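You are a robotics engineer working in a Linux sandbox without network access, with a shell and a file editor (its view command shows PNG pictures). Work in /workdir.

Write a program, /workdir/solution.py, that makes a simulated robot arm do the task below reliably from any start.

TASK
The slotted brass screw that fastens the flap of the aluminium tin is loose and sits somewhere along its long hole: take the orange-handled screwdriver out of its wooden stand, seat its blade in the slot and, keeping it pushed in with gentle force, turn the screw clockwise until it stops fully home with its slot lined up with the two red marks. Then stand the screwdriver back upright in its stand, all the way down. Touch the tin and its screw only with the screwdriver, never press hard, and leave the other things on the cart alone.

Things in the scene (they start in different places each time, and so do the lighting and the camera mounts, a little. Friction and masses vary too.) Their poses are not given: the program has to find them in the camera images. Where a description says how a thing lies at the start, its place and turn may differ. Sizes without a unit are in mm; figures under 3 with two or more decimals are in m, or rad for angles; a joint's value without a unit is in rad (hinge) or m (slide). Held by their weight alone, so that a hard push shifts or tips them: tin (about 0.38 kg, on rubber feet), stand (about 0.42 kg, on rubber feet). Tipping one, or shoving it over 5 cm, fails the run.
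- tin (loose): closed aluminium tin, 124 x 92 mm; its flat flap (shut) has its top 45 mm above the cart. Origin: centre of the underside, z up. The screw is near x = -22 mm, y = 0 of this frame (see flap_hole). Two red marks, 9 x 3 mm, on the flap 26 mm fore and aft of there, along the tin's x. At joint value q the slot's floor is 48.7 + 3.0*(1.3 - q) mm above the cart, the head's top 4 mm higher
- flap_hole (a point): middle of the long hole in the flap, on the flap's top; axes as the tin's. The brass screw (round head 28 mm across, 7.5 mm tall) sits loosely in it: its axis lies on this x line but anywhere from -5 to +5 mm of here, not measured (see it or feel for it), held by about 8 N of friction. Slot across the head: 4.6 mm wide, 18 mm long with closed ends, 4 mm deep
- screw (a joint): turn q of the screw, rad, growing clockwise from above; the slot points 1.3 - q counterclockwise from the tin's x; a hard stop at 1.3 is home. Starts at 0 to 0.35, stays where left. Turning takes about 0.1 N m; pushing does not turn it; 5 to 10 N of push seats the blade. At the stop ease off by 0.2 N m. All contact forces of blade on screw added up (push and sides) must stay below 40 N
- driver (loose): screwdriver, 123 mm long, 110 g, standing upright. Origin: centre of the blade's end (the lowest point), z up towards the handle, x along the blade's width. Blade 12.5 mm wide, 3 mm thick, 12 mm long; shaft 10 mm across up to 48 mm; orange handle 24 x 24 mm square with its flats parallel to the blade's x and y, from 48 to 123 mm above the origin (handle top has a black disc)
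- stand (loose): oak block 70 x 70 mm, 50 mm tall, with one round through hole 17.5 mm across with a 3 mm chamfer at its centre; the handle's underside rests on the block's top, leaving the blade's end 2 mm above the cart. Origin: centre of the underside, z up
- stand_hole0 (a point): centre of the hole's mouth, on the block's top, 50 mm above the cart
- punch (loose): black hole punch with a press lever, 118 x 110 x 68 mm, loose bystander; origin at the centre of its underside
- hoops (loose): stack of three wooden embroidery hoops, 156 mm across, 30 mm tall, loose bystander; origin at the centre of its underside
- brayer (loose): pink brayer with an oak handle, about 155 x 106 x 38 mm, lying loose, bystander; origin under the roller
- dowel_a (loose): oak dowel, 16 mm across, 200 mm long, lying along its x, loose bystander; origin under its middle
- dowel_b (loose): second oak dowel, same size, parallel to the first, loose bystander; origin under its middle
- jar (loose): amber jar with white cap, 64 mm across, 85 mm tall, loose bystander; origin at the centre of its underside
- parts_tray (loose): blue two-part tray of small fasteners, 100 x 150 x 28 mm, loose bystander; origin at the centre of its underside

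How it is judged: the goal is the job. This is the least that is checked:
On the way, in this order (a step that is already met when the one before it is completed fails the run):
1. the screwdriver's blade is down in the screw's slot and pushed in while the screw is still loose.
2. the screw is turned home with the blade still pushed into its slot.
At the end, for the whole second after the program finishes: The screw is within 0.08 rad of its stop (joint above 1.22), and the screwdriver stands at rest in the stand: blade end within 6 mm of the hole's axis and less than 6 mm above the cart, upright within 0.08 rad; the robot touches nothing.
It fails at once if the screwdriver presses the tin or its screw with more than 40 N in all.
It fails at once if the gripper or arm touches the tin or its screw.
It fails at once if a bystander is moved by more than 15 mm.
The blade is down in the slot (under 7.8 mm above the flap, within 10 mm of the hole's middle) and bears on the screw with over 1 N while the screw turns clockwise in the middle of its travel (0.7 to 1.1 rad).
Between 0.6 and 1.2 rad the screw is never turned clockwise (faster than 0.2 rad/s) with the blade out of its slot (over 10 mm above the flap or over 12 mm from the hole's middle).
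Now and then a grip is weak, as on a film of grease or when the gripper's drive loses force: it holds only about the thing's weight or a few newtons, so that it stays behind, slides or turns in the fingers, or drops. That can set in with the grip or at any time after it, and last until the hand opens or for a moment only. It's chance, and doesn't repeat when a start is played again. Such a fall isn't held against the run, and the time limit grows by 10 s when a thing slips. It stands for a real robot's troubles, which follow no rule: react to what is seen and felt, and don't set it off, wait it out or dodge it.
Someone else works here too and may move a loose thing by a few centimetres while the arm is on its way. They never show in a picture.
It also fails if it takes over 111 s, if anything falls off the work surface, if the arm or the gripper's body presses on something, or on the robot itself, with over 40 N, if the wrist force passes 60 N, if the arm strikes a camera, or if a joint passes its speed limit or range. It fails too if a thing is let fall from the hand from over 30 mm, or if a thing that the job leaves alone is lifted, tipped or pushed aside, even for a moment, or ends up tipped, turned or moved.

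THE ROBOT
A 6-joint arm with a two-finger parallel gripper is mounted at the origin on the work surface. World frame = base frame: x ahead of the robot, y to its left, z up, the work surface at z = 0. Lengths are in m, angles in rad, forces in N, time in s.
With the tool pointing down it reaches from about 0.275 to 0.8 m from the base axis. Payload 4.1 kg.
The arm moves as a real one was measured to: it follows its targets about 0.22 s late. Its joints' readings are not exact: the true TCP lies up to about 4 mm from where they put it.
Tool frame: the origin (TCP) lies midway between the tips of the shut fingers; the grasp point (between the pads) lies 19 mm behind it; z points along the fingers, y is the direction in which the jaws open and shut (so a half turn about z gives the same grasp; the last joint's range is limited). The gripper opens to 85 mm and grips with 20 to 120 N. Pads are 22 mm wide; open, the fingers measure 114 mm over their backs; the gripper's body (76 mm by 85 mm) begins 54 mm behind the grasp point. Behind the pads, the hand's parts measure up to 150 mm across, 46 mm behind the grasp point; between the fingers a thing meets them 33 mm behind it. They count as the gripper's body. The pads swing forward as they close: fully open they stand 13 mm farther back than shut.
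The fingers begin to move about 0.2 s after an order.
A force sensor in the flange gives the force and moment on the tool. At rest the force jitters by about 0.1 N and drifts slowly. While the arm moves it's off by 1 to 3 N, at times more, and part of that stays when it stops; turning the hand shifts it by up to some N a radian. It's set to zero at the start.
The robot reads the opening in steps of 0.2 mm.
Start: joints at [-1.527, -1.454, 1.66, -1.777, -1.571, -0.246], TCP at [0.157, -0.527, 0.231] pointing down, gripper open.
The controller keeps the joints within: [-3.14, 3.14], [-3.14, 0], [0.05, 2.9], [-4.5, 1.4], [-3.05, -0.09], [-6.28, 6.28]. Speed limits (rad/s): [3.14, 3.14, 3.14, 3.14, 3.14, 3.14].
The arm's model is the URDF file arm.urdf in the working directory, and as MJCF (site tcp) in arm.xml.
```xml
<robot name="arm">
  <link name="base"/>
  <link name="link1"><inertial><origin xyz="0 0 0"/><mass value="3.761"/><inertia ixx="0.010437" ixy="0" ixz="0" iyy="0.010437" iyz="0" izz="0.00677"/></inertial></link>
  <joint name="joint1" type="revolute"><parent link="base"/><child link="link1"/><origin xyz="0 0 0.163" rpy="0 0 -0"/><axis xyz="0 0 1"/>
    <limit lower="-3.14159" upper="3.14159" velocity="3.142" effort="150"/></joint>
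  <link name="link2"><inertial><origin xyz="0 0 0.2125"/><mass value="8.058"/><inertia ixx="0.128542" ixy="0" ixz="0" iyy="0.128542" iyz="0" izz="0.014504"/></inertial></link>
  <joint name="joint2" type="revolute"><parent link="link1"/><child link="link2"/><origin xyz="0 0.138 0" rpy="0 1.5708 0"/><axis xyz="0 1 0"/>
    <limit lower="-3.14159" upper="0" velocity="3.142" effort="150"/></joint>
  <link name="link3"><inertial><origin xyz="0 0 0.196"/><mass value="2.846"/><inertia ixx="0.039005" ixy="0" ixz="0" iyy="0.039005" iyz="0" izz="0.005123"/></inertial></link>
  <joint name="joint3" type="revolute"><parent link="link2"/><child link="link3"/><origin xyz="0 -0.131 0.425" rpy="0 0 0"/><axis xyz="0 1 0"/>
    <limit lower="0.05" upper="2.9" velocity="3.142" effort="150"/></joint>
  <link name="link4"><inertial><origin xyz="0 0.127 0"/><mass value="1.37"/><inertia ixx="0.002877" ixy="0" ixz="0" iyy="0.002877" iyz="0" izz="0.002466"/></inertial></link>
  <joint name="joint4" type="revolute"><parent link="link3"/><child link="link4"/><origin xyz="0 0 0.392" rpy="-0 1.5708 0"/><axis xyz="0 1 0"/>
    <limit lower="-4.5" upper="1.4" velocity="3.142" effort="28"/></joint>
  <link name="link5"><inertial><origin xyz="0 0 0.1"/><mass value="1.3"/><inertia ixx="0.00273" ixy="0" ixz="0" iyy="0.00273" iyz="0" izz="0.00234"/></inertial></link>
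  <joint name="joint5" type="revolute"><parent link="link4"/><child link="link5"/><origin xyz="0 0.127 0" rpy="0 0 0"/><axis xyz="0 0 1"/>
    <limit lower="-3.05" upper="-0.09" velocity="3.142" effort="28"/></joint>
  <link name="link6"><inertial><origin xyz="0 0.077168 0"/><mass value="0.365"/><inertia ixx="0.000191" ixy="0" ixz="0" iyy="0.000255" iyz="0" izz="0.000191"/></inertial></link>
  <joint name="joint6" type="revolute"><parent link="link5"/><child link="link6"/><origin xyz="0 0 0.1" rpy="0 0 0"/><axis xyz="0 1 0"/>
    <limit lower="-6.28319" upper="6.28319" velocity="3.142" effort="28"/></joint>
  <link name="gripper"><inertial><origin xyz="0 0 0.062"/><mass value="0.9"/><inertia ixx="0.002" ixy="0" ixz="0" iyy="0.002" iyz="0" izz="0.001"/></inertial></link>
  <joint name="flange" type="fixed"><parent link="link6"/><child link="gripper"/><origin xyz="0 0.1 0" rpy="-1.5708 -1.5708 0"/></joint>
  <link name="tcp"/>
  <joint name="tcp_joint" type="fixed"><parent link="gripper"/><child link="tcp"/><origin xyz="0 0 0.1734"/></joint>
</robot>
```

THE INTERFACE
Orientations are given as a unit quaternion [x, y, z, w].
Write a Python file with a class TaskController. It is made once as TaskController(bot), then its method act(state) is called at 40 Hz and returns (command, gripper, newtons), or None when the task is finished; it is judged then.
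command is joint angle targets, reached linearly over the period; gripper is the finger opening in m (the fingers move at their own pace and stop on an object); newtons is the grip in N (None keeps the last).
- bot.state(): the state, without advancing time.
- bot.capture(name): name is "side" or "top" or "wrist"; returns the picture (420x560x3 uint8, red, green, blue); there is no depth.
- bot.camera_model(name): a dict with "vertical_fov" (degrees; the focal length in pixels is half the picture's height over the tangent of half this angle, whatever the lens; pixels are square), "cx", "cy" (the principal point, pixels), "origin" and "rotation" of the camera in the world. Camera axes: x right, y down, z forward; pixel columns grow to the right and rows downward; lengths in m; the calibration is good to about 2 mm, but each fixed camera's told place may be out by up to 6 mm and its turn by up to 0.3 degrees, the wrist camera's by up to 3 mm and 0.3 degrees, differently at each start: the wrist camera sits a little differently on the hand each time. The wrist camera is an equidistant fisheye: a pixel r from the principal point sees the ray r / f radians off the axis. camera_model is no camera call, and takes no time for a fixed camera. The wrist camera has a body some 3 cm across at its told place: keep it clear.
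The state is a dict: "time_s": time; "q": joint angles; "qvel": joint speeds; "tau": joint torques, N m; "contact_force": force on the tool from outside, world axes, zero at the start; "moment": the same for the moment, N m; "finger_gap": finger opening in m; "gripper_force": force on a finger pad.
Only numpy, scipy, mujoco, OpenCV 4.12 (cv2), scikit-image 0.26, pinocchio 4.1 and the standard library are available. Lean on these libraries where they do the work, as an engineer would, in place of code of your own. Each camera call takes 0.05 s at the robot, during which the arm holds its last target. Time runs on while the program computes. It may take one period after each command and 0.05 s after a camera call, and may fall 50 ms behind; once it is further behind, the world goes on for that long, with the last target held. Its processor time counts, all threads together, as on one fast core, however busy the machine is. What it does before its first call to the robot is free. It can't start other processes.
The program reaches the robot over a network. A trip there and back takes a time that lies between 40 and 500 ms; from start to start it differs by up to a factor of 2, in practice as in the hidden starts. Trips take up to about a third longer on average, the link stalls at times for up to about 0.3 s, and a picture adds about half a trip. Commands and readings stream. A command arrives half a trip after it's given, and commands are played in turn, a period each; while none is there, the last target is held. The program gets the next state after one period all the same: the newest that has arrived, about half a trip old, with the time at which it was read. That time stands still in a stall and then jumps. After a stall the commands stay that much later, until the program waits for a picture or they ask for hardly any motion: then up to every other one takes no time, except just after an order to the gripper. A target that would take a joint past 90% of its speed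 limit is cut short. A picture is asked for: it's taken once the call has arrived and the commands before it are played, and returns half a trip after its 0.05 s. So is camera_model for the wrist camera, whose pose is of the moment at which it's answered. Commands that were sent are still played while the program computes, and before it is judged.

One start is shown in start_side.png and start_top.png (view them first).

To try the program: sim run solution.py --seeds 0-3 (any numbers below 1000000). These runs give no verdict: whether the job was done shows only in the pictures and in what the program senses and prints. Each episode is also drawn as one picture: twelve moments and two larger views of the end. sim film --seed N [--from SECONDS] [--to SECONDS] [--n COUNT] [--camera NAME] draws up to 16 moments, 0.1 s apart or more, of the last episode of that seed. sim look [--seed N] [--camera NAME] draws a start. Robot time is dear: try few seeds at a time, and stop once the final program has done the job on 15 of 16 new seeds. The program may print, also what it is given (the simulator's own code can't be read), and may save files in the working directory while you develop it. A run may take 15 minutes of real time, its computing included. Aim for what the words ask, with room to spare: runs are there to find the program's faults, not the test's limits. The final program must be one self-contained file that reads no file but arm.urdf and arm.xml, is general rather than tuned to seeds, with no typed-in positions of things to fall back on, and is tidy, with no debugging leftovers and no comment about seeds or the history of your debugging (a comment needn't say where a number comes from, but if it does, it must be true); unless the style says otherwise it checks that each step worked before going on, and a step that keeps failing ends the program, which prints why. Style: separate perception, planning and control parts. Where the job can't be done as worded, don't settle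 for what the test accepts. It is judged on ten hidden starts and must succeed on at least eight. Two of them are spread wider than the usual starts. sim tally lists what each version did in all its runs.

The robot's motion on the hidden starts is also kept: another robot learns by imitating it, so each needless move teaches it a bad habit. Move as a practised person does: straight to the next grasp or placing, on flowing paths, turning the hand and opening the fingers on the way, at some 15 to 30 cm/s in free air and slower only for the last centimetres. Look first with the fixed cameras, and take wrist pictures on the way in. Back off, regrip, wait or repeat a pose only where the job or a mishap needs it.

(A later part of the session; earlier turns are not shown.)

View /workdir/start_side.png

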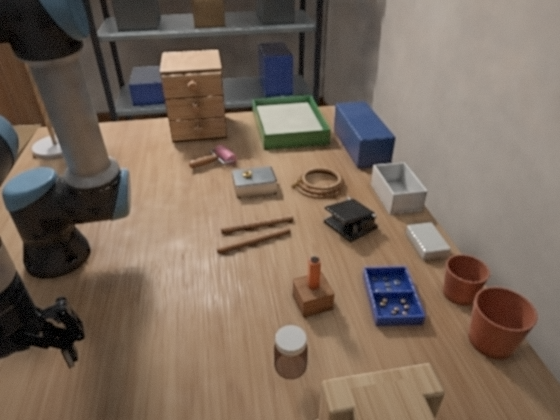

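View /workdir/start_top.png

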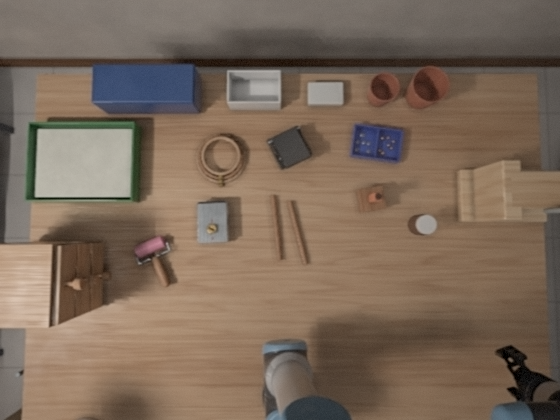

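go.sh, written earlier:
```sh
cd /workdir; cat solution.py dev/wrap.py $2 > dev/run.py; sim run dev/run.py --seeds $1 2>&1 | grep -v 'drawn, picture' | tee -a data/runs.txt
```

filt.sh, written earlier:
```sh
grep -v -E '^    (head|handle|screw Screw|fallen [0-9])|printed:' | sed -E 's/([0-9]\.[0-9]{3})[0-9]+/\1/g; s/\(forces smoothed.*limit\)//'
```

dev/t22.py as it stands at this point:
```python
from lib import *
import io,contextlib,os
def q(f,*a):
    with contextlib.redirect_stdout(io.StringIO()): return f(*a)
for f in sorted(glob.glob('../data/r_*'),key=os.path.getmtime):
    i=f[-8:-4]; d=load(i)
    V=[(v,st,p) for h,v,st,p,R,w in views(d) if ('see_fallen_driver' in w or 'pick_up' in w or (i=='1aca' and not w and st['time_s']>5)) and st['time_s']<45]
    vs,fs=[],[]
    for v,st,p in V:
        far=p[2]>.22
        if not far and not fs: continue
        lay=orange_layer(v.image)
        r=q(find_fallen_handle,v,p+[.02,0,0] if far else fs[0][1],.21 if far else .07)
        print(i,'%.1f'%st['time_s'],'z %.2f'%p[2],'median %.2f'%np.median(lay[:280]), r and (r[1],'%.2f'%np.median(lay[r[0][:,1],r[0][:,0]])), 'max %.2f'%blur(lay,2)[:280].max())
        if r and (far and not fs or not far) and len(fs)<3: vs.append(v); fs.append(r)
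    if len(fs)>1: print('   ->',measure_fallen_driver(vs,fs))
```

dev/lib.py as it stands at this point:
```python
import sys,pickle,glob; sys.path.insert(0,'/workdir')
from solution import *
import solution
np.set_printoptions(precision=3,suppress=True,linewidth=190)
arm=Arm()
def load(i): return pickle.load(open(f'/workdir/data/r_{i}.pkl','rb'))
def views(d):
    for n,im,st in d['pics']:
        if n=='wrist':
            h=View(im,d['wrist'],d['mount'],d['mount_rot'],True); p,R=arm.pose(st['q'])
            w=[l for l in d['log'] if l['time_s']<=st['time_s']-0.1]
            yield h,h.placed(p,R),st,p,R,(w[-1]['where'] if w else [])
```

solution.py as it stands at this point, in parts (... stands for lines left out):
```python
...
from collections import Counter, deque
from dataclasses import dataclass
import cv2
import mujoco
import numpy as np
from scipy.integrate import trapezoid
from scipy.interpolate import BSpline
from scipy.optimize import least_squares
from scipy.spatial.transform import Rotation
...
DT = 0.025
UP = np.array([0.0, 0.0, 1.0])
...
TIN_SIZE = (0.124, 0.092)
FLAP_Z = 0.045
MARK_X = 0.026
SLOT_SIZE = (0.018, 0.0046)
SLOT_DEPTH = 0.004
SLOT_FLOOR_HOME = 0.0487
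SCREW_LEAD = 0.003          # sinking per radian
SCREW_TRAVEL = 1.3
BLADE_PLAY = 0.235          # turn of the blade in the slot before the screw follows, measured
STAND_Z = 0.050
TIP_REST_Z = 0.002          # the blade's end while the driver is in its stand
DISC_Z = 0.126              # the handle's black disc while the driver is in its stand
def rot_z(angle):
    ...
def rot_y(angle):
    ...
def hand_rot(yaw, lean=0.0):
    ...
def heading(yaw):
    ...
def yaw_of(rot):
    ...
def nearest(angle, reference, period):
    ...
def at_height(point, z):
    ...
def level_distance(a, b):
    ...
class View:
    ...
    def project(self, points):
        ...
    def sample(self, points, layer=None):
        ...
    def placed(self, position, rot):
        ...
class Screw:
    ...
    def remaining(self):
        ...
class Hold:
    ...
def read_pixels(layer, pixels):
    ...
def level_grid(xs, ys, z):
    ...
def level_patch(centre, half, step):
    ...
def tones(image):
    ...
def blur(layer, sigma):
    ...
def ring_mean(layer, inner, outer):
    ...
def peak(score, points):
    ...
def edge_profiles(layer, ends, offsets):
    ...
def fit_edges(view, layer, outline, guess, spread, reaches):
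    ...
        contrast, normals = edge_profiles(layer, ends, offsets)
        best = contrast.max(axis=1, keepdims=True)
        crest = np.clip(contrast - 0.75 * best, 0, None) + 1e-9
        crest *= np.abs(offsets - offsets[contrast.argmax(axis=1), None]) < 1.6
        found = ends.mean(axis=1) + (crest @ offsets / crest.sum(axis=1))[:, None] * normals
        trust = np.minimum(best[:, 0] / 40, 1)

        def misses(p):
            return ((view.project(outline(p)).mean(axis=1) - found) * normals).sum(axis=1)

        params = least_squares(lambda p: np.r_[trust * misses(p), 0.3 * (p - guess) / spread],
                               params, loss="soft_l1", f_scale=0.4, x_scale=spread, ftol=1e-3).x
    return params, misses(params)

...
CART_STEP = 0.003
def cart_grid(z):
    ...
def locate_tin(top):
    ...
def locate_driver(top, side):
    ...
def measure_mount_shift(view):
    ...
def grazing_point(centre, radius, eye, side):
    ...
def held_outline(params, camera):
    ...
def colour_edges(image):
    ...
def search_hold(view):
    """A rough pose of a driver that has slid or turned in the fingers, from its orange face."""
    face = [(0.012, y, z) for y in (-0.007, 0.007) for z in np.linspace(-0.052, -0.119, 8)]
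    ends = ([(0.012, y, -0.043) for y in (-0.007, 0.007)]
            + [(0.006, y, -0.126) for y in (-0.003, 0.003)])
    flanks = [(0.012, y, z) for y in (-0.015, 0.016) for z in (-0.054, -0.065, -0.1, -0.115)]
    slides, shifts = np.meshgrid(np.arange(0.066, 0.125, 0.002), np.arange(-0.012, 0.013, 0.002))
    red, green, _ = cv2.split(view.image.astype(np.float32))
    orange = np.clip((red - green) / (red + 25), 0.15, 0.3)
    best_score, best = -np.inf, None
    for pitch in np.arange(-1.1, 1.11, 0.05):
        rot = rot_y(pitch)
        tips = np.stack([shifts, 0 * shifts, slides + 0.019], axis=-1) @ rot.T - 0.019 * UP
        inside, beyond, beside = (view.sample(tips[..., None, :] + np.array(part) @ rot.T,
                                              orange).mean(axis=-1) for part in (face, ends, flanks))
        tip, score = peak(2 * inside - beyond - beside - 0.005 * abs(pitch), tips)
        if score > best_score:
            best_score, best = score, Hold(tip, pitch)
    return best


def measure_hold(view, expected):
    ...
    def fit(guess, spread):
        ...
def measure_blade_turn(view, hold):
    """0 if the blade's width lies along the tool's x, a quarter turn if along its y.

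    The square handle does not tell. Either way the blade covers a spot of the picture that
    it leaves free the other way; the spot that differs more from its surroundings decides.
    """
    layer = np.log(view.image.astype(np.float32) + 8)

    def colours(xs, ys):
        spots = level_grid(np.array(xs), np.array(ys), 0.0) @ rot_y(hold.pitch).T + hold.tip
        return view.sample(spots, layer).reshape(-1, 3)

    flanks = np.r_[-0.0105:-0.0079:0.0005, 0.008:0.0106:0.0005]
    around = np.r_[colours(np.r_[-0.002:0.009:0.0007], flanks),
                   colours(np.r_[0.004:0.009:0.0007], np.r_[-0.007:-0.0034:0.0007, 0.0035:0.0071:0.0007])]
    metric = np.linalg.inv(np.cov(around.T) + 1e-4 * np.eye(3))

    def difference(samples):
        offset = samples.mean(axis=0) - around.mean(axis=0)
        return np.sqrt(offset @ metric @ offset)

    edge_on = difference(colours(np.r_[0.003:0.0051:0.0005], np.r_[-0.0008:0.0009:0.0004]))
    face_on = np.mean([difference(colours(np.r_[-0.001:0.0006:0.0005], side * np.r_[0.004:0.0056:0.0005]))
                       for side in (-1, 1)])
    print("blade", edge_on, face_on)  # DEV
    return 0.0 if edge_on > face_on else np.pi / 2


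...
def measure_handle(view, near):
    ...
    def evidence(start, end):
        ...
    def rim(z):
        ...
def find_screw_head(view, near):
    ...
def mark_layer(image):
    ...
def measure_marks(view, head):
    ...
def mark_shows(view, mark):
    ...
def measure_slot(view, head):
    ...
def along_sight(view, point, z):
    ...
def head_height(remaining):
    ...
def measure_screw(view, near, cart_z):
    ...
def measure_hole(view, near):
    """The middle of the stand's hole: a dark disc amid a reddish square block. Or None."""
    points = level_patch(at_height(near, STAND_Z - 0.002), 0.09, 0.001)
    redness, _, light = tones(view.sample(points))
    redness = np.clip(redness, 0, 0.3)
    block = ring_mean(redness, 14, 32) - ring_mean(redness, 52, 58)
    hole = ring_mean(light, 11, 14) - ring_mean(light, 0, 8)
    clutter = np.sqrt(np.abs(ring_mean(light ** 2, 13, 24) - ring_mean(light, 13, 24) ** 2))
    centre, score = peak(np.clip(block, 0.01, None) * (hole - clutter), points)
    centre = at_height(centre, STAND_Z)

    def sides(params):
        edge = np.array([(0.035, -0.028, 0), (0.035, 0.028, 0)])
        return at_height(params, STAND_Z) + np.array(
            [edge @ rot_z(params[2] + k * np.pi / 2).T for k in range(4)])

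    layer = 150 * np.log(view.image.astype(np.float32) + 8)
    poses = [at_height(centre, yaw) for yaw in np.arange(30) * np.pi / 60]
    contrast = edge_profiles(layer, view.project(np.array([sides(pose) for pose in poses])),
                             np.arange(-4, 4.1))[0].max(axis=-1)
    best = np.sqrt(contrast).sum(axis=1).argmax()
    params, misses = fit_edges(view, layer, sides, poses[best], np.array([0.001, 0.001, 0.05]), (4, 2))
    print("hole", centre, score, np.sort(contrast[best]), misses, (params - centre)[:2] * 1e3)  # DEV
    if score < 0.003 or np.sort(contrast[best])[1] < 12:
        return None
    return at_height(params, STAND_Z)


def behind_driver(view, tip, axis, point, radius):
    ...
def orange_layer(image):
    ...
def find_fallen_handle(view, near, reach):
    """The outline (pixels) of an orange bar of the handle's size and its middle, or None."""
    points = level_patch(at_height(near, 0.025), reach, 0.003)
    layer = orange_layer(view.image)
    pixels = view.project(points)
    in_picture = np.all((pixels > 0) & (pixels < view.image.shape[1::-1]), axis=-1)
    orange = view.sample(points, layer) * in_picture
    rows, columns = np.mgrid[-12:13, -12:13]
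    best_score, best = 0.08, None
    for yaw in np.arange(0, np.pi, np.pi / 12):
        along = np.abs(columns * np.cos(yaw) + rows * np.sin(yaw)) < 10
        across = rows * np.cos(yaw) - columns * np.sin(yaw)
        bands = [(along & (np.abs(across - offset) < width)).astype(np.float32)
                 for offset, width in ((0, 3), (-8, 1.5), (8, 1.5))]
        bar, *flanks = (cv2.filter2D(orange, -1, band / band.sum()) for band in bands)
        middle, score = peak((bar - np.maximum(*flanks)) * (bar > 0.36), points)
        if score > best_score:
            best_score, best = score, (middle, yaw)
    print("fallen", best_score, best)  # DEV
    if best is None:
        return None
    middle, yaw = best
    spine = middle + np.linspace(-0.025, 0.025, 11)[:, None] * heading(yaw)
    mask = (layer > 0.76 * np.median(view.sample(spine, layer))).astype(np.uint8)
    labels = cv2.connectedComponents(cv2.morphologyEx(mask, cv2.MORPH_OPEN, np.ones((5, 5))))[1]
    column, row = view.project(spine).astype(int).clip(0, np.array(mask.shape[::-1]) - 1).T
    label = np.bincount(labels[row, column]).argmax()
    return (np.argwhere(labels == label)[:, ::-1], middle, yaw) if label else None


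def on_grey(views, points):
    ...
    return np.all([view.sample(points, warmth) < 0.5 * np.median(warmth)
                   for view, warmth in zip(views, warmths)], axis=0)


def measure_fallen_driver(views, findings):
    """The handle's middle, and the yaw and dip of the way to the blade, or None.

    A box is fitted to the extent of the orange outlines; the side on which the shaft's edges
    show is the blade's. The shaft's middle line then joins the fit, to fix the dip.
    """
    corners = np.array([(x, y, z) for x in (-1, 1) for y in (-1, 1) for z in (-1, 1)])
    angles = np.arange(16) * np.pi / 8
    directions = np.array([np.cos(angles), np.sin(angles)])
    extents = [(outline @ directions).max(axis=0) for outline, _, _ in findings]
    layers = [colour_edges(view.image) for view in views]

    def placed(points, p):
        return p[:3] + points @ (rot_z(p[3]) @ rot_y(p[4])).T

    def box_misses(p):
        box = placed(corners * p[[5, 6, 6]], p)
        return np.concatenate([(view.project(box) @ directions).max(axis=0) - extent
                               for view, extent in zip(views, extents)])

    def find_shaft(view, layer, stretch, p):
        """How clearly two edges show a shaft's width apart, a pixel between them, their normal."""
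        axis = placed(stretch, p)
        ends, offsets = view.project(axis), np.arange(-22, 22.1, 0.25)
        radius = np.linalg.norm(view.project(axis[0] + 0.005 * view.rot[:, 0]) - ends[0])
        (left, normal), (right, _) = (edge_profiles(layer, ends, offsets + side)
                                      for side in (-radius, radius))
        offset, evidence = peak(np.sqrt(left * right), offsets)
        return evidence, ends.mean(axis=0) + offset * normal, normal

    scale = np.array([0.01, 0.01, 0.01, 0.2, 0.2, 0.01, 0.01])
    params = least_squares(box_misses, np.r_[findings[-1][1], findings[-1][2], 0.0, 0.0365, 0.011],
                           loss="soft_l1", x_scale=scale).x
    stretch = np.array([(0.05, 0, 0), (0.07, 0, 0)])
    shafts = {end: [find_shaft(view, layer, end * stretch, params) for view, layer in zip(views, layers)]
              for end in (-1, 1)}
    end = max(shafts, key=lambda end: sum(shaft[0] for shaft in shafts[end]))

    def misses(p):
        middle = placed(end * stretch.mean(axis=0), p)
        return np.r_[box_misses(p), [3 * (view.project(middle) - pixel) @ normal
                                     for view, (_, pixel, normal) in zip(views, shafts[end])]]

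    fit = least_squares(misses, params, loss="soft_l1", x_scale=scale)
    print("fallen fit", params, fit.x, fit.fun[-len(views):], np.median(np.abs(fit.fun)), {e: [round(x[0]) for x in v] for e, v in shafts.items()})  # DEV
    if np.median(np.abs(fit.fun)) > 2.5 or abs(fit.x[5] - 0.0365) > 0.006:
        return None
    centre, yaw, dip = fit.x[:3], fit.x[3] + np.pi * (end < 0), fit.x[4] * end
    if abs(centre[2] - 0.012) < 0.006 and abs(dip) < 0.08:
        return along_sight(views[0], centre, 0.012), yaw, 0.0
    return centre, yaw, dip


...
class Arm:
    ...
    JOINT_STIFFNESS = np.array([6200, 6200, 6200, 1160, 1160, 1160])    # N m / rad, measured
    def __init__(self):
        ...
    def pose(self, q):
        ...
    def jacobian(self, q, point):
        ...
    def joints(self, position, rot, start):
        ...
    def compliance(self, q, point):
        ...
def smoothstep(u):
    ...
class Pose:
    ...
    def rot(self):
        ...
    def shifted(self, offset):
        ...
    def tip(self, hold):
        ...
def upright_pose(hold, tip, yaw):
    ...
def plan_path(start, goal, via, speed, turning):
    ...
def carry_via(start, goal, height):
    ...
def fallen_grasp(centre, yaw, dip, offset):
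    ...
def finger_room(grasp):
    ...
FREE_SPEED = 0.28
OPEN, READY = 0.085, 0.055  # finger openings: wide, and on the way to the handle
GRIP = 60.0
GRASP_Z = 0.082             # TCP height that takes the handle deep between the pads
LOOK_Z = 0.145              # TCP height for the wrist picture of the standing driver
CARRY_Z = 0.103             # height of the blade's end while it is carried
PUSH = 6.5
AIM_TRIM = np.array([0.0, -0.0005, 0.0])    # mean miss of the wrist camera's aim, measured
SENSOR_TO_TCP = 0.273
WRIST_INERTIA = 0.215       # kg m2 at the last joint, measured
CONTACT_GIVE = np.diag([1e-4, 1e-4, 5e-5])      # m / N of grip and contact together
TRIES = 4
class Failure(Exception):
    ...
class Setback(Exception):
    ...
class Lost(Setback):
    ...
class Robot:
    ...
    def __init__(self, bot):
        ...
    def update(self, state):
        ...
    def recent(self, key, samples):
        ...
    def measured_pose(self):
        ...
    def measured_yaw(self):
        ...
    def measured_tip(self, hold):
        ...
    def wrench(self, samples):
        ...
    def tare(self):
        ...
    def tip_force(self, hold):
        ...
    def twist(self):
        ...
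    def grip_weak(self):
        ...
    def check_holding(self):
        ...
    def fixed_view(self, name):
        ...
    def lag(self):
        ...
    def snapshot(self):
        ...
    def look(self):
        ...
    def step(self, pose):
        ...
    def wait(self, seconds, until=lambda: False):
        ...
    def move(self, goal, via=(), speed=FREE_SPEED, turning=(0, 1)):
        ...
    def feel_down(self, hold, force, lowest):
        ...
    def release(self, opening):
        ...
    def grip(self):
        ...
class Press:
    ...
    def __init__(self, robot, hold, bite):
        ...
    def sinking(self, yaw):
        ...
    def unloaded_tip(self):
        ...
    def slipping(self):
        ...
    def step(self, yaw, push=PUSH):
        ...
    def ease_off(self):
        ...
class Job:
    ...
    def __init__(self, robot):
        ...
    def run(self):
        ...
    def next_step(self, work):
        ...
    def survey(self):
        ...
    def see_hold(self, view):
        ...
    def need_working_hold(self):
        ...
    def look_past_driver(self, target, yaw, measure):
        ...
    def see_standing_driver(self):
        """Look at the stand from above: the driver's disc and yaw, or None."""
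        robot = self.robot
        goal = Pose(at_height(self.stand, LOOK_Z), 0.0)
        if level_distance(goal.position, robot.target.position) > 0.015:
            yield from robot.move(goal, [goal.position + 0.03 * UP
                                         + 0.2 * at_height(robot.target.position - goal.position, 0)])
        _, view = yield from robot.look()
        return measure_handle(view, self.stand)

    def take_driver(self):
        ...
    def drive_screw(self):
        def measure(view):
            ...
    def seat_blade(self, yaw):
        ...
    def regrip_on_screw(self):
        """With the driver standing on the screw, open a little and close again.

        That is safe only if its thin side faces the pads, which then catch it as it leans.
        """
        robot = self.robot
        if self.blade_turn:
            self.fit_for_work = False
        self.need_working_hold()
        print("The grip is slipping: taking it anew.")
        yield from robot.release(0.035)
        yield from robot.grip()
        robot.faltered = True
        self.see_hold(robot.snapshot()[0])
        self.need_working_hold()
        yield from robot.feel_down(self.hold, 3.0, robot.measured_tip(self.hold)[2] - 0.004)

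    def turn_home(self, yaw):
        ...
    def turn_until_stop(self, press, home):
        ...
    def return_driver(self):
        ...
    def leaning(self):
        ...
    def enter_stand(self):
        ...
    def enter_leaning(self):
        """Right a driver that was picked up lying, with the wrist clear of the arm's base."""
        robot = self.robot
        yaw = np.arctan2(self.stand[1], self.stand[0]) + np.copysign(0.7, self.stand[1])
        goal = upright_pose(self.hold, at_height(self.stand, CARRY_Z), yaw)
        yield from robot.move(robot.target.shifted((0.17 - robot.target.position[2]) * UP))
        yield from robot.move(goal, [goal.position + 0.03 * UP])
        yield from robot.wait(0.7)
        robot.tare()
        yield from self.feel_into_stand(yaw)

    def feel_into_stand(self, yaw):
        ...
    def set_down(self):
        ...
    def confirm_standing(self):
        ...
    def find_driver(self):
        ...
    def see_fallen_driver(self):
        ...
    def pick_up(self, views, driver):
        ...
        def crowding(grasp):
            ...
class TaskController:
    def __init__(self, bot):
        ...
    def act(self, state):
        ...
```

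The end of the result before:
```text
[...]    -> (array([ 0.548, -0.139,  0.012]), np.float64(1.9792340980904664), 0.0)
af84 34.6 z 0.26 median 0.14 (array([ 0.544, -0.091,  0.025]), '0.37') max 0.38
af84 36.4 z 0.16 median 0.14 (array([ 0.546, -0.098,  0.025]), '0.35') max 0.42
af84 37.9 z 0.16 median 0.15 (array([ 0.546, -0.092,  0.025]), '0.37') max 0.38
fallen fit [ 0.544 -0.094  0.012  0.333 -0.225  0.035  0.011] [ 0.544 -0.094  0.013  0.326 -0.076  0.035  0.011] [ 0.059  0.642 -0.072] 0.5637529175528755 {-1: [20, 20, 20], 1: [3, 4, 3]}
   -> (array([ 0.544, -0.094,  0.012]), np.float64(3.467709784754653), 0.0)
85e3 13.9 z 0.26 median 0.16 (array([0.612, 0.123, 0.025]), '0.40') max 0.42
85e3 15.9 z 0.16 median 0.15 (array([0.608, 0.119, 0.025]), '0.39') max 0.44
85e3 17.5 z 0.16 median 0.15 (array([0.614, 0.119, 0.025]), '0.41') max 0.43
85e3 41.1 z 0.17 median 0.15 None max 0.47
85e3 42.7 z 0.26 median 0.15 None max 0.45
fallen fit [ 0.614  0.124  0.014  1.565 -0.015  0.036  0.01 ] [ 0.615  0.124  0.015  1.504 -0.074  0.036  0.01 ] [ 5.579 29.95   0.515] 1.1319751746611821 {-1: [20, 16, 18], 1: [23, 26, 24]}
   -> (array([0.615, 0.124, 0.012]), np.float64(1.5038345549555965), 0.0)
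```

```bash
cd /workdir && python3 - <<'E'
s=open('solution.py').read()
s=s.replace("middle, score = peak((bar - np.maximum(*flanks)) * (bar > 0.36), points)","middle, score = peak((bar - np.maximum(*flanks)) * (bar > np.median(layer) + 0.19), points)")
old=s[s.index('    end = max(shafts, key='):s.index('    def misses(p):\n        middle = placed')]
new='''    end = max(shafts, key=lambda end: sum(shaft[0] for shaft in shafts[end]))

'''
old2=s[s.index("    def find_shaft("):s.index("    scale = np.array([0.01, 0.01, 0.01, 0.2")]
new2='''    def find_shaft(view, layer, stretch, p):
        """How clearly a grey bar of the shaft's width shows, a pixel on it, and its normal."""
        axis = placed(stretch, p)
        ends, offsets = view.project(axis), np.arange(-22, 22.1, 0.25)
        radius = np.linalg.norm(view.project(axis[0] + 0.005 * view.rot[:, 0]) - ends[0])
        (left, normal), (right, _) = (edge_profiles(layer, ends, offsets + side)
                                      for side in (-radius, radius))
        line = np.linspace(*ends, 10) + offsets[:, None, None] * normal
        warmth = tones(view.image)[1]
        bar, *flanks = (read_pixels(warmth, line + side * radius * normal).mean(axis=1)
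                        for side in (0, -2, 2))
        greyness = np.clip(np.minimum(*flanks) - bar, 0.02, None)
        offset, evidence = peak(np.sqrt(left * right * greyness), offsets)
        return evidence, ends.mean(axis=0) + offset * normal, normal

'''
s=s.replace(old2,new2)
open('solution.py','w').write(s)
E
cd dev; python3 t22.py | cut -c1-260; cat > t23.py <<'E'
from lib import *
import os
# false alarms: pictures without a fallen driver
for f in sorted(glob.glob('../data/r_*'),key=os.path.getmtime):
    i=f[-8:-4]; d=load(i)
    for h,v,st,p,R,w in list(views(d))[:3:2]:
        print(i,end=' '); find_fallen_handle(v,p,.21)
E
python3 t23.py | grep -v None
```

```text
8fed 24.2 z 0.26 median 0.15 (array([ 0.445, -0.16 ,  0.025]), '0.37') max 0.40
8fed 26.0 z 0.16 median 0.15 (array([ 0.441, -0.167,  0.025]), '0.38') max 0.42
fallen fit [ 0.442 -0.159  0.012  2.072  0.077  0.035  0.011] [ 0.442 -0.159  0.009  2.089 -0.044  0.035  0.011] [-0.517  0.124] 0.7579136438169556 {-1: [8, 10], 1: [1, 1]}
   -> (array([ 0.443, -0.159,  0.012]), np.float64(5.230530774888537), 0.0)
1aca 21.4 z 0.26 median 0.12 (array([0.408, 0.183, 0.025]), '0.34') max 0.42
1aca 23.0 z 0.26 median 0.12 (array([0.417, 0.176, 0.025]), '0.35') max 0.44
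416b 14.4 z 0.26 median 0.13 (array([ 0.549, -0.139,  0.025]), '0.37') max 0.38
416b 16.1 z 0.16 median 0.12 (array([ 0.548, -0.146,  0.025]), '0.37') max 0.39
416b 17.5 z 0.16 median 0.12 (array([ 0.551, -0.143,  0.025]), '0.36') max 0.38
fallen fit [ 0.548 -0.139  0.009  1.932 -0.029  0.035  0.011] [ 0.548 -0.139  0.011  1.954 -0.102  0.035  0.011] [-4.268  0.621 -3.375] 0.687839375416317 {-1: [1, 1, 1], 1: [13, 11, 12]}
   -> (array([ 0.548, -0.139,  0.011]), np.float64(1.953734790539744), np.float64(-0.10207196166824713))
af84 34.6 z 0.26 median 0.14 (array([ 0.544, -0.091,  0.025]), '0.37') max 0.38
af84 36.4 z 0.16 median 0.14 (array([ 0.54 , -0.101,  0.025]), '0.35') max 0.42
af84 37.9 z 0.16 median 0.15 (array([ 0.546, -0.092,  0.025]), '0.37') max 0.38
fallen fit [ 0.544 -0.094  0.012  0.332 -0.146  0.035  0.011] [ 0.544 -0.094  0.013  0.326 -0.056  0.035  0.011] [ 0.138  0.386 -0.064] 0.4865936798486814 {-1: [12, 12, 12], 1: [1, 0, 0]}
   -> (array([ 0.544, -0.094,  0.012]), np.float64(3.467830237831112), 0.0)
85e3 13.9 z 0.26 median 0.16 (array([0.612, 0.123, 0.025]), '0.40') max 0.42
85e3 15.9 z 0.16 median 0.15 (array([0.608, 0.119, 0.025]), '0.39') max 0.44
85e3 17.5 z 0.16 median 0.15 (array([0.614, 0.119, 0.025]), '0.41') max 0.43
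85e3 41.1 z 0.17 median 0.15 None max 0.47
85e3 42.7 z 0.26 median 0.15 (array([ 0.604, -0.216,  0.025]), '0.37') max 0.45
fallen fit [ 0.614  0.124  0.014  1.565 -0.015  0.036  0.01 ] [ 0.614  0.124  0.014  1.574 -0.045  0.036  0.01 ] [-0.5   -0.134 -0.06 ] 0.5975712273273608 {-1: [11, 9, 10], 1: [3, 4, 3]}
   -> (array([0.614, 0.124, 0.012]), np.float64(4.715995571170229), 0.0)
ced5 fallen 0.13432916 (array([ 0.536, -0.184,  0.025]), np.float64(0.0))
4bf7 fallen 0.26468927 (array([ 0.492, -0.177,  0.025]), np.float64(2.617993877991494))
ab4e fallen 0.14257102 (array([0.342, 0.275, 0.025]), np.float64(2.356194490192345))
9bc2 fallen 0.22044261 (array([ 0.482, -0.098,  0.025]), np.float64(2.617993877991494))
3a22 fallen 0.18369399 (array([0.532, 0.208, 0.025]), np.float64(2.356194490192345))
7e5f fallen 0.1844029 (array([ 0.496, -0.11 ,  0.025]), np.float64(2.0943951023931953))
7089 fallen 0.22431055 (array([0.446, 0.354, 0.025]), np.float64(1.5707963267948966))
e2d8 fallen 0.13352257 (array([0.509, 0.308, 0.025]), np.float64(0.2617993877991494))
d38e fallen 0.21359007 (array([ 0.46 , -0.257,  0.025]), np.float64(1.832595714594046))
50cc fallen 0.18438369 (array([0.524, 0.044, 0.025]), np.float64(0.7853981633974483))
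7322 fallen 0.1648602 (array([0.407, 0.245, 0.025]), np.float64(0.0))
8fed fallen 0.14542648 (array([0.569, 0.218, 0.025]), np.float64(2.0943951023931953))
08fc fallen 0.21134004 (array([0.429, 0.138, 0.025]), np.float64(0.0))
ddbf fallen 0.12252371 (array([0.452, 0.074, 0.025]), np.float64(2.356194490192345))
8f88 fallen 0.2278383 (array([ 0.525, -0.029,  0.025]), np.float64(0.0))
3f35 fallen 0.24519095 (array([ 0.388, -0.206,  0.025]), np.float64(2.8797932657906435))
1aca fallen 0.21249661 (array([0.354, 0.141, 0.025]), np.float64(2.0943951023931953))
416b fallen 0.22057882 (array([0.292, 0.166, 0.025]), np.float64(0.0))
af84 fallen 0.18627013 (array([ 0.466, -0.139,  0.025]), np.float64(2.8797932657906435))
85e3 fallen 0.1894018 (array([ 0.477, -0.14 ,  0.025]), np.float64(2.0943951023931953))
```

```bash
cd /workdir && python3 - <<'E'
s=open('solution.py').read()
s=s.replace("    if abs(centre[2] - 0.012) < 0.006 and abs(dip) < 0.08:\n","    if centre[2] < 0.014 or centre[2] < 0.018 and abs(dip) < 0.08:     # flat on the cart\n")
s=s.replace("        robot.faltered = True\n        self.see_hold(robot.snapshot()[0])","        robot.faltered = True       # what the picture shows changed is a true shift in the fingers\n        self.see_hold(robot.snapshot()[0])")
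open('solution.py','w').write(s)
E
bash dev/go.sh 26-26 dev/verify.py | bash dev/filt.sh; bash dev/go.sh 28-29 "dev/weak.py" | bash dev/filt.sh;  bash dev/go.sh 30-31 "dev/flat.py" | bash dev/filt.sh
```

```text
seed 26: ran (26.47 s, 0.05 s of it while the program computed)
  peaks : {'wrist_N': 12.86, 'joint_speed': 0.3}
    ID af84
    hold [-0.270 -0.364 80.733  0.790] 0.091 0.203
    blade 10.320 3.864
    hold [-0.218 -0.333 80.875  2.202] 0.113 0.250
    screw [0.529 0.243 0.055] 1.410 1.238
    depth 3.894 [-1.315 -0.288  4.858]
    stop -0.045 -0.079 0.109 0.077 16.358
    hold [-0.412 -0.199 80.793  0.027] 0.162 0.274
    hole [ 0.618 -0.120  0.05  ] 0.066 [26.309 52.469 53.603 79.349] [ 0.589 -0.059  0.916 -0.415] [-1.259 -0.355 ]
    down [ 0.616 -0.121  0.001] 0.001 [-1.231   0.437  4.646]
    final [0.    0.    0.076]
    The screw is home and the screwdriver is back in its stand.
    DONE at 23.016
    screw [0.530 0.244 0.052] -2.975 -0.006
    VERIFY remaining -0.007 tin turned 0.001
1 run
seed 28: ran (61.21 s, 0.12 s of it while the program computed)
  peaks : {'wrist_N': 16.65, 'joint_speed': 0.5}
    ID 94dd
    take_driver: the grip went weak
    hold [ 0.235 -0.494 84.470 13.843] 0.158 0.287
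    hold [ 0.607 -0.404  83.396 11.168] 0.121 0.272
    hole [ 0.553  -0.076  0.05  ] 0.114 [ 37.870  47.146  49.488  117.915] [-0.209  0.528 -0.268   0.455] [ 0.762 -0.129 ]
    down [ 0.553 -0.076  0.002 ] 0.003 [-1.612  0.490  5.819]
    hold [ 0.285 -0.536 81.065 15.203] 0.249 0.381
    blade 0.485 2.268
    hold [ 0.894  -0.421 79.655 12.887] 0.302 0.564
    screw [0.546 0.339  0.055] -2.547 0.960
    INJECT weak ['run', 'drive_screw', 'seat_blade', 'feel_down', 'step'] 26.183
    depth 3.882 [-1.316 -0.543  4.282]
    hold [ 1.021  -1.064 82.762 42.080] 0.451 0.532
    drive_screw: the screwdriver has slipped in the fingers
    hold [ 0.732 -0.409 81.337 20.768] 0.191 0.291
    hole [ 0.552 -0.077  0.05  ] 0.103 [ 47.423  48.456  54.600 105.206] [-0.262  0.543 -0.306   0.583] [ 0.730 -0.126]
    down [ 0.553 -0.077  0.001 ] 0.002 [-1.561  0.562  5.045]
    hold [-0.022  -0.648 80.259  4.489] 0.172 0.376
    blade 9.174 4.379
    hold [ 0.092 -0.625 80.446  6.347 ] 0.288 0.374
    screw [0.545 0.339 0.055] -2.542 0.969
    depth 3.935 [-0.874 -0.301  4.019]
    stop -0.052 -0.098 0.110 0.077 52.758
    hold [-0.36   -0.447 80.471  3.915] 0.174 0.229
    hole [ 0.552 -0.077  0.05  ] 0.098 [ 32.121  46.267  57.994 115.836] [0.988 0.672 0.837 0.355 ] [ 0.364 -0.168]
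    down [ 0.552 -0.077  0.001] 0.001 [-1.424  0.453  4.690]
    final [ 0.000 -0.000  0.076 ]
    The screw is home and the screwdriver is back in its stand.
seed 29: ran (27.22 s)
  peaks : {'wrist_N': 22.42, 'joint_speed': 0.3}
    ID e8f2
    hold [-0.778 -0.571 80.767 -3.875] 0.138 0.210
    blade 10.797 4.103
    hold [-0.441 -0.483 80.699 -1.709] 0.091 0.225
    screw [0.416  0.273 0.055] 0.897 1.076
    INJECT weak ['run', 'drive_screw', 'seat_blade', 'feel_down', 'step'] 10.225
    depth 3.787 [-1.258 -0.288  4.859]
    hold [-0.873 -0.541 80.939 -3.890] 0.092 0.201
    The grip is slipping: taking it anew.
    hold [-0.430 -0.472 80.695  2.122] 0.147 0.276
    stop -0.045 -0.083 0.109 0.077 18.325
    hold [-0.672 -0.448 81.458  5.626] 0.087 0.202
    hole [ 0.402 -0.217  0.05  ] 0.095 [ 28.501  46.364  54.678 107.834] [-0.383  0.952 -1.629   0.569] [0.123  0.671]
    down [ 0.402 -0.216  0.000] 0.000 [-1.446  1.519  6.635]
    final [0.000 0.     0.076 ]
    The screw is home and the screwdriver is back in its stand.
2 run
seed 30: ran (27.23 s)
  peaks : {'wrist_N': 14.62, 'joint_speed': 0.48}
    ID 2d61
    hold [ 0.177 -0.452 81.363 14.911] 0.170 0.399
    blade 0.942 4.069
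    hold [ 0.428 -0.589 81.137 15.643] 0.223 0.445
    screw [0.477 0.148 0.055 ] 1.211 1.129
    depth 0.499 [-0.851  0.145  2.220]
    stop -0.057 -0.109 0.113 0.082 19.016
    hold [ 0.401 -0.677 81.533  17.387] 0.223 0.306
    hole [ 0.631  -0.038  0.05  ] 0.089 [ 31.320  40.419  43.520 130.057] [-0.182 -0.034 -0.065  0.012] [ 0.496 -1.041]
    down [ 0.631 -0.039  0.000] 0.000 [-1.406  0.377  4.646]
    final [-0.000 -0.001   0.076 ]
    The screw is home and the screwdriver is back in its stand.
seed 31: ran (25.38 s)
  peaks : {'wrist_N': 17.7, 'joint_speed': 0.52}; upsets: ['tin was moved 18 mm at 2.5 s']
    ID 4398
    hold [-0.182 -0.372 80.206  6.607] 0.141 0.158
    blade 0.950 3.199
    hold [-0.265 -0.298 80.640  9.197 ] 0.165 0.333
    screw [ 0.412 -0.217  0.055] 1.128 1.148
    depth 3.926 [-0.630  0.725  4.574]
    stop -0.038 -0.079 0.110 0.078 17.408
    hold [-0.136 -0.408 80.389  7.785] 0.149 0.188
    hole [0.533 0.066 0.05  ] 0.044 [46.944 77.898 84.953 93.754] [-1.907  0.802 -0.510  0.814] [-0.229  -0.423]
    down [0.533 0.066  0.001] 0.001 [-1.726  0.226  5.090]
    final [-0.000 -0.000  0.076 ]
    The screw is home and the screwdriver is back in its stand.
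2 run
```

```bash
cd /workdir && cp solution.py dev/solution_dev.py && grep -v '# DEV$' dev/solution_dev.py > solution.py && awk 'length>100{print FNR": "$0}' solution.py; python3 -m pyflakes solution.py 2>&1 | head; grep -n -i -E 'seed|debug|dev\b' solution.py; python3 - <<'E'
import ast,re,collections
src=open('solution.py').read(); t=ast.parse(src)
names=collections.Counter(re.findall(r'[A-Za-z_]\w*',src))
print([n.name for n in ast.walk(t) if isinstance(n,(ast.FunctionDef,ast.ClassDef)) and names[n.name]<2])
for f in ast.walk(t):
    if isinstance(f,ast.FunctionDef):
        st={n.id for n in ast.walk(f) if isinstance(n,ast.Name) and isinstance(n.ctx,ast.Store)}|{a.arg for a in f.args.args}
        ld={n.id for n in ast.walk(f) if isinstance(n,ast.Name) and isinstance(n.ctx,ast.Load)}
        if st-ld-{'_','self'}: print(f.name,st-ld)
print([k for k in names if k.isupper() and names[k]==1])
E
```

```text
306:                                               orange).mean(axis=-1) for part in (face, ends, flanks))
344:                    colours(np.r_[0.004:0.009:0.0007], np.r_[-0.007:-0.0034:0.0007, 0.0035:0.0071:0.0007])]
352:     face_on = np.mean([difference(colours(np.r_[-0.001:0.0006:0.0005], side * np.r_[0.004:0.0056:0.0005]))
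413:     rays = [view.sample(centre + side * reach * axes[:, None], layer).mean(axis=1) for side in (-1, 1)]
509:     params, misses = fit_edges(view, layer, sides, poses[best], np.array([0.001, 0.001, 0.05]), (4, 2))
605:     shafts = {end: [find_shaft(view, layer, end * stretch, params) for view, layer in zip(views, layers)]
723:     across = [at_height(a + share * (b - a), height) for share in (0.02 / distance, 1 - 0.04 / distance)]
1059:             yield from robot.move(goal, carry_via(robot.target, goal, goal.position[2] - tip[2] + CARRY_Z),
1079:                                          + 0.2 * at_height(robot.target.position - goal.position, 0)])
1090:         yield from robot.move(Pose(at_height(self.stand, GRASP_Z), yaw), speed=0.15, turning=(0, 0.8),
1259:             yield from robot.move(goal, [at_height(goal.position, here[2]) if here[2] > goal.position[2]
1292:         yield from robot.move(goal, carry_via(robot.target, goal, goal.position[2]), turning=(0.2, 1))
1340:             raise Failure("the screwdriver lies too close to the tin to be taken without touching it")
['TaskController', 'act']
measure_hole {'misses', '_'}
['INTER_LINEAR', 'BORDER_REPLICATE', 'RETR_EXTERNAL', 'CHAIN_APPROX_SIMPLE', 'CC_STAT_AREA']
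```

```bash
cd /workdir && python3 - <<'E'
s=open('solution.py').read()
def r(a,b):
    global s
    assert s.count(a)==1,a
    s=s.replace(a,b)
r('''        inside, beyond, beside = (view.sample(tips[..., None, :] + np.array(part) @ rot.T,
                                              orange).mean(axis=-1) for part in (face, ends, flanks))
''','''        inside, beyond, beside = (
            view.sample(tips[..., None, :] + np.array(part) @ rot.T, orange).mean(axis=-1)
            for part in (face, ends, flanks))
''')
r('''    around = np.r_[colours(np.r_[-0.002:0.009:0.0007], flanks),
                   colours(np.r_[0.004:0.009:0.0007], np.r_[-0.007:-0.0034:0.0007, 0.0035:0.0071:0.0007])]
''','''    corners = np.r_[-0.007:-0.0034:0.0007, 0.0035:0.0071:0.0007]
    around = np.r_[colours(np.r_[-0.002:0.009:0.0007], flanks),
                   colours(np.r_[0.004:0.009:0.0007], corners)]
''')
r('''    face_on = np.mean([difference(colours(np.r_[-0.001:0.0006:0.0005], side * np.r_[0.004:0.0056:0.0005]))
                       for side in (-1, 1)])
''','''    wing = np.r_[0.004:0.0056:0.0005]
    face_on = np.mean([difference(colours(np.r_[-0.001:0.0006:0.0005], side * wing))
                       for side in (-1, 1)])
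''')
r('''    rays = [view.sample(centre + side * reach * axes[:, None], layer).mean(axis=1) for side in (-1, 1)]
''','''    rays = [view.sample(centre + side * reach * axes[:, None], layer).mean(axis=1)
            for side in (-1, 1)]
''')
r('''    params, misses = fit_edges(view, layer, sides, poses[best], np.array([0.001, 0.001, 0.05]), (4, 2))
    if score < 0.003 or np.sort(contrast[best])[1] < 12:
        return None
''','''    if score < 0.003 or np.sort(contrast[best])[1] < 12:
        return None
    params, _ = fit_edges(view, layer, sides, poses[best], np.array([0.001, 0.001, 0.05]), (4, 2))
''')
r('''    shafts = {end: [find_shaft(view, layer, end * stretch, params) for view, layer in zip(views, layers)]
              for end in (-1, 1)}
''','''    shafts = {end: [find_shaft(view, layer, end * stretch, params)
                    for view, layer in zip(views, layers)] for end in (-1, 1)}
''')
r('''    across = [at_height(a + share * (b - a), height) for share in (0.02 / distance, 1 - 0.04 / distance)]
''','''    across = [at_height(a + share * (b - a), height)
              for share in (0.02 / distance, 1 - 0.04 / distance)]
''')
r('''            yield from robot.move(goal, carry_via(robot.target, goal, goal.position[2] - tip[2] + CARRY_Z),
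                                  turning=(0.05, 0.95))
''','''            height = goal.position[2] - tip[2] + CARRY_Z
            yield from robot.move(goal, carry_via(robot.target, goal, height), turning=(0.05, 0.95))
''')
r('''            yield from robot.move(goal, [goal.position + 0.03 * UP
                                         + 0.2 * at_height(robot.target.position - goal.position, 0)])
''','''            back = at_height(robot.target.position - goal.position, 0)
            yield from robot.move(goal, [goal.position + 0.03 * UP + 0.2 * back])
''')
r('''        yield from robot.move(Pose(at_height(self.stand, GRASP_Z), yaw), speed=0.15, turning=(0, 0.8),
                              via=[at_height(self.stand, z) for z in (LOOK_Z, LOOK_Z - 0.02)])
''','''        yield from robot.move(Pose(at_height(self.stand, GRASP_Z), yaw),
                              [at_height(self.stand, z) for z in (LOOK_Z, LOOK_Z - 0.02)],
                              speed=0.15, turning=(0, 0.8))
''')
r('''            yield from robot.move(goal, [at_height(goal.position, here[2]) if here[2] > goal.position[2]
                                         else at_height(here, goal.position[2] + 0.003)])
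''','''            via = (at_height(goal.position, here[2]) if here[2] > goal.position[2]
                   else at_height(here, goal.position[2] + 0.003))
            yield from robot.move(goal, [via])
''')
r('''        yield from robot.move(goal, carry_via(robot.target, goal, goal.position[2]), turning=(0.2, 1))
''','''        yield from robot.move(goal, carry_via(robot.target, goal, goal.position[2]),
                              turning=(0.2, 1))
''')
r('"the screwdriver lies too close to the tin to be taken without touching it"','"the screwdriver cannot be taken without touching the tin"')
r('''    A box is fitted to the extent of the orange outlines; the side on which the shaft's edges
    show is the blade's.''','''    A box is fitted to the extent of the orange outlines; the side on which the grey shaft
    shows is the blade's.''')
open('solution.py','w').write(s)
E
awk 'length>100{print FNR": "$0}' solution.py; python3 -c "import solution"; md5sum solution.py; sim run solution.py --seeds 100-103
```

```text
75927dafb56345332c32e7c980f35a14  solution.py
seed 100: ran (26.3 s)
  peaks (forces smoothed over 0.04 s; joint_speed as a share of its limit): {'wrist_N': 15.46, 'joint_speed': 0.37}
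  printed:
    The screw is home and the screwdriver is back in its stand.
seed 101: ran (25.84 s)
  peaks (forces smoothed over 0.04 s; joint_speed as a share of its limit): {'wrist_N': 15.24, 'joint_speed': 0.48}
  printed:
    The screw is home and the screwdriver is back in its stand.
seed 102: ran (24.97 s)
  peaks (forces smoothed over 0.04 s; joint_speed as a share of its limit): {'wrist_N': 15.76, 'joint_speed': 0.18}; upsets: ['tin was moved 26 mm at 8.4 s']
  printed:
    The screw is home and the screwdriver is back in its stand.
seed 103: ran (25.3 s)
  peaks (forces smoothed over 0.04 s; joint_speed as a share of its limit): {'wrist_N': 24.3, 'joint_speed': 0.57}; upsets: ['tin was moved 18 mm at 3.2 s']
  printed:
    The screw is home and the screwdriver is back in its stand.
seed 100 drawn, picture: /workdir/pics/film_61_100.png
seed 101 drawn, picture: /workdir/pics/film_61_101.png
seed 102 drawn, picture: /workdir/pics/film_61_102.png
seed 103 drawn, picture: /workdir/pics/film_61_103.png
4 run
```

View /workdir/pics/film_61_103.png

```bash
cd /workdir && sim run solution.py --seeds 104-107
```

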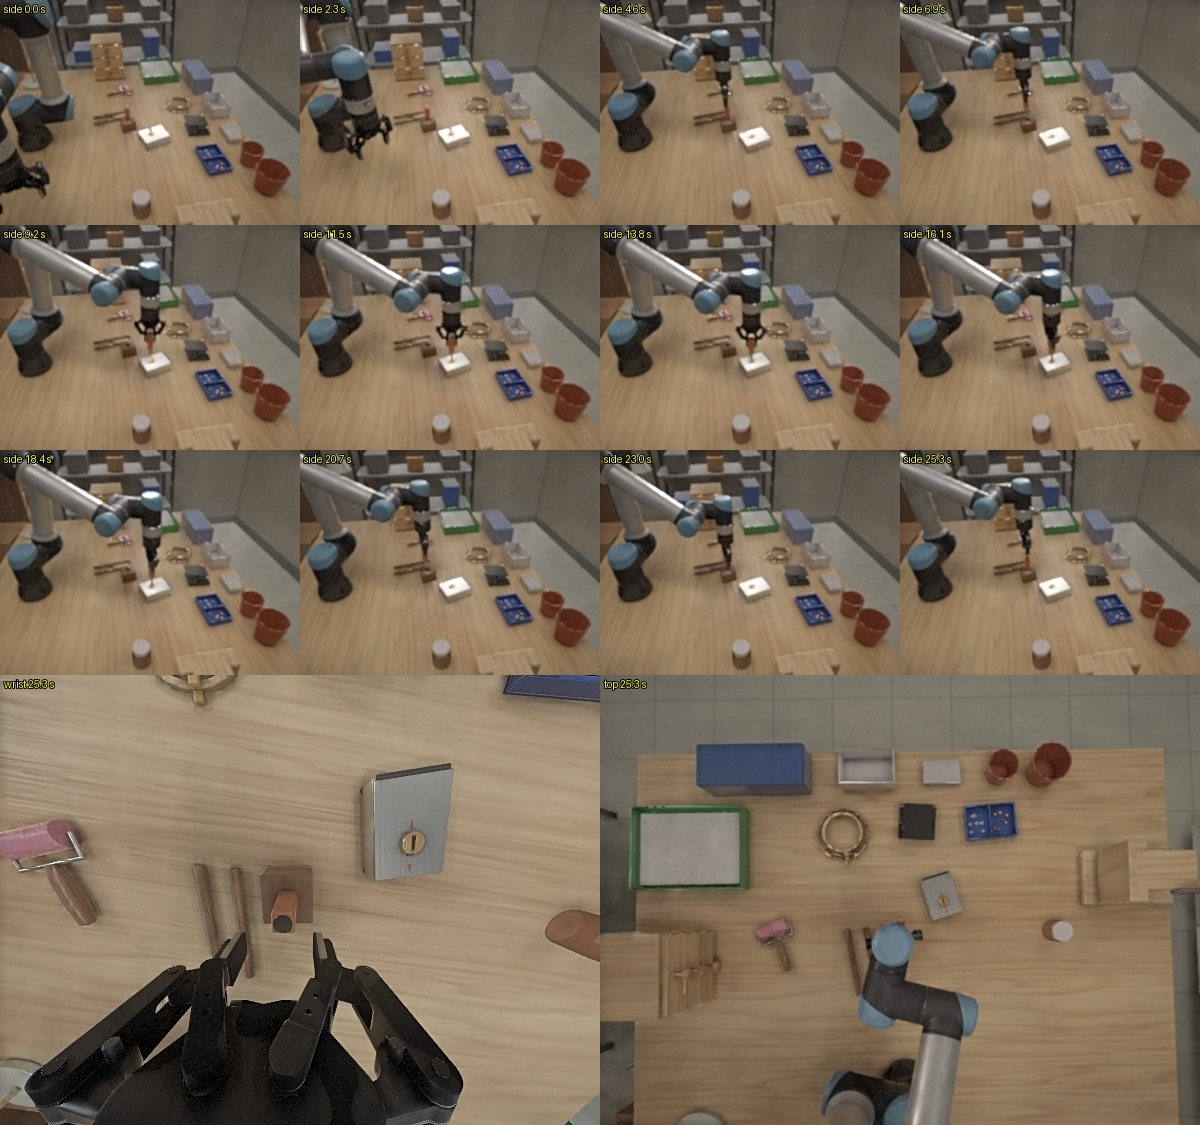

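```text
seed 104: ran (24.57 s)
  peaks (forces smoothed over 0.04 s; joint_speed as a share of its limit): {'wrist_N': 29.29, 'joint_speed': 0.28}
  printed:
    The screw is home and the screwdriver is back in its stand.
seed 105: ran (27.22 s)
  peaks (forces smoothed over 0.04 s; joint_speed as a share of its limit): {'wrist_N': 15.42, 'joint_speed': 0.19}; upsets: ['tin was moved 29 mm at 9.3 s']
  printed:
    The screw is home and the screwdriver is back in its stand.
seed 106: ran (25.93 s)
  peaks (forces smoothed over 0.04 s; joint_speed as a share of its limit): {'wrist_N': 12.2, 'joint_speed': 0.37}
  printed:
    The screw is home and the screwdriver is back in its stand.
seed 107: ran (26.92 s)
  peaks (forces smoothed over 0.04 s; joint_speed as a share of its limit): {'wrist_N': 19.57, 'joint_speed': 0.23}
  printed:
    The screw is home and the screwdriver is back in its stand.
seed 104 drawn, picture: /workdir/pics/film_65_104.png
seed 105 drawn, picture: /workdir/pics/film_65_105.png
seed 106 drawn, picture: /workdir/pics/film_65_106.png
seed 107 drawn, picture: /workdir/pics/film_65_107.png
4 run
```

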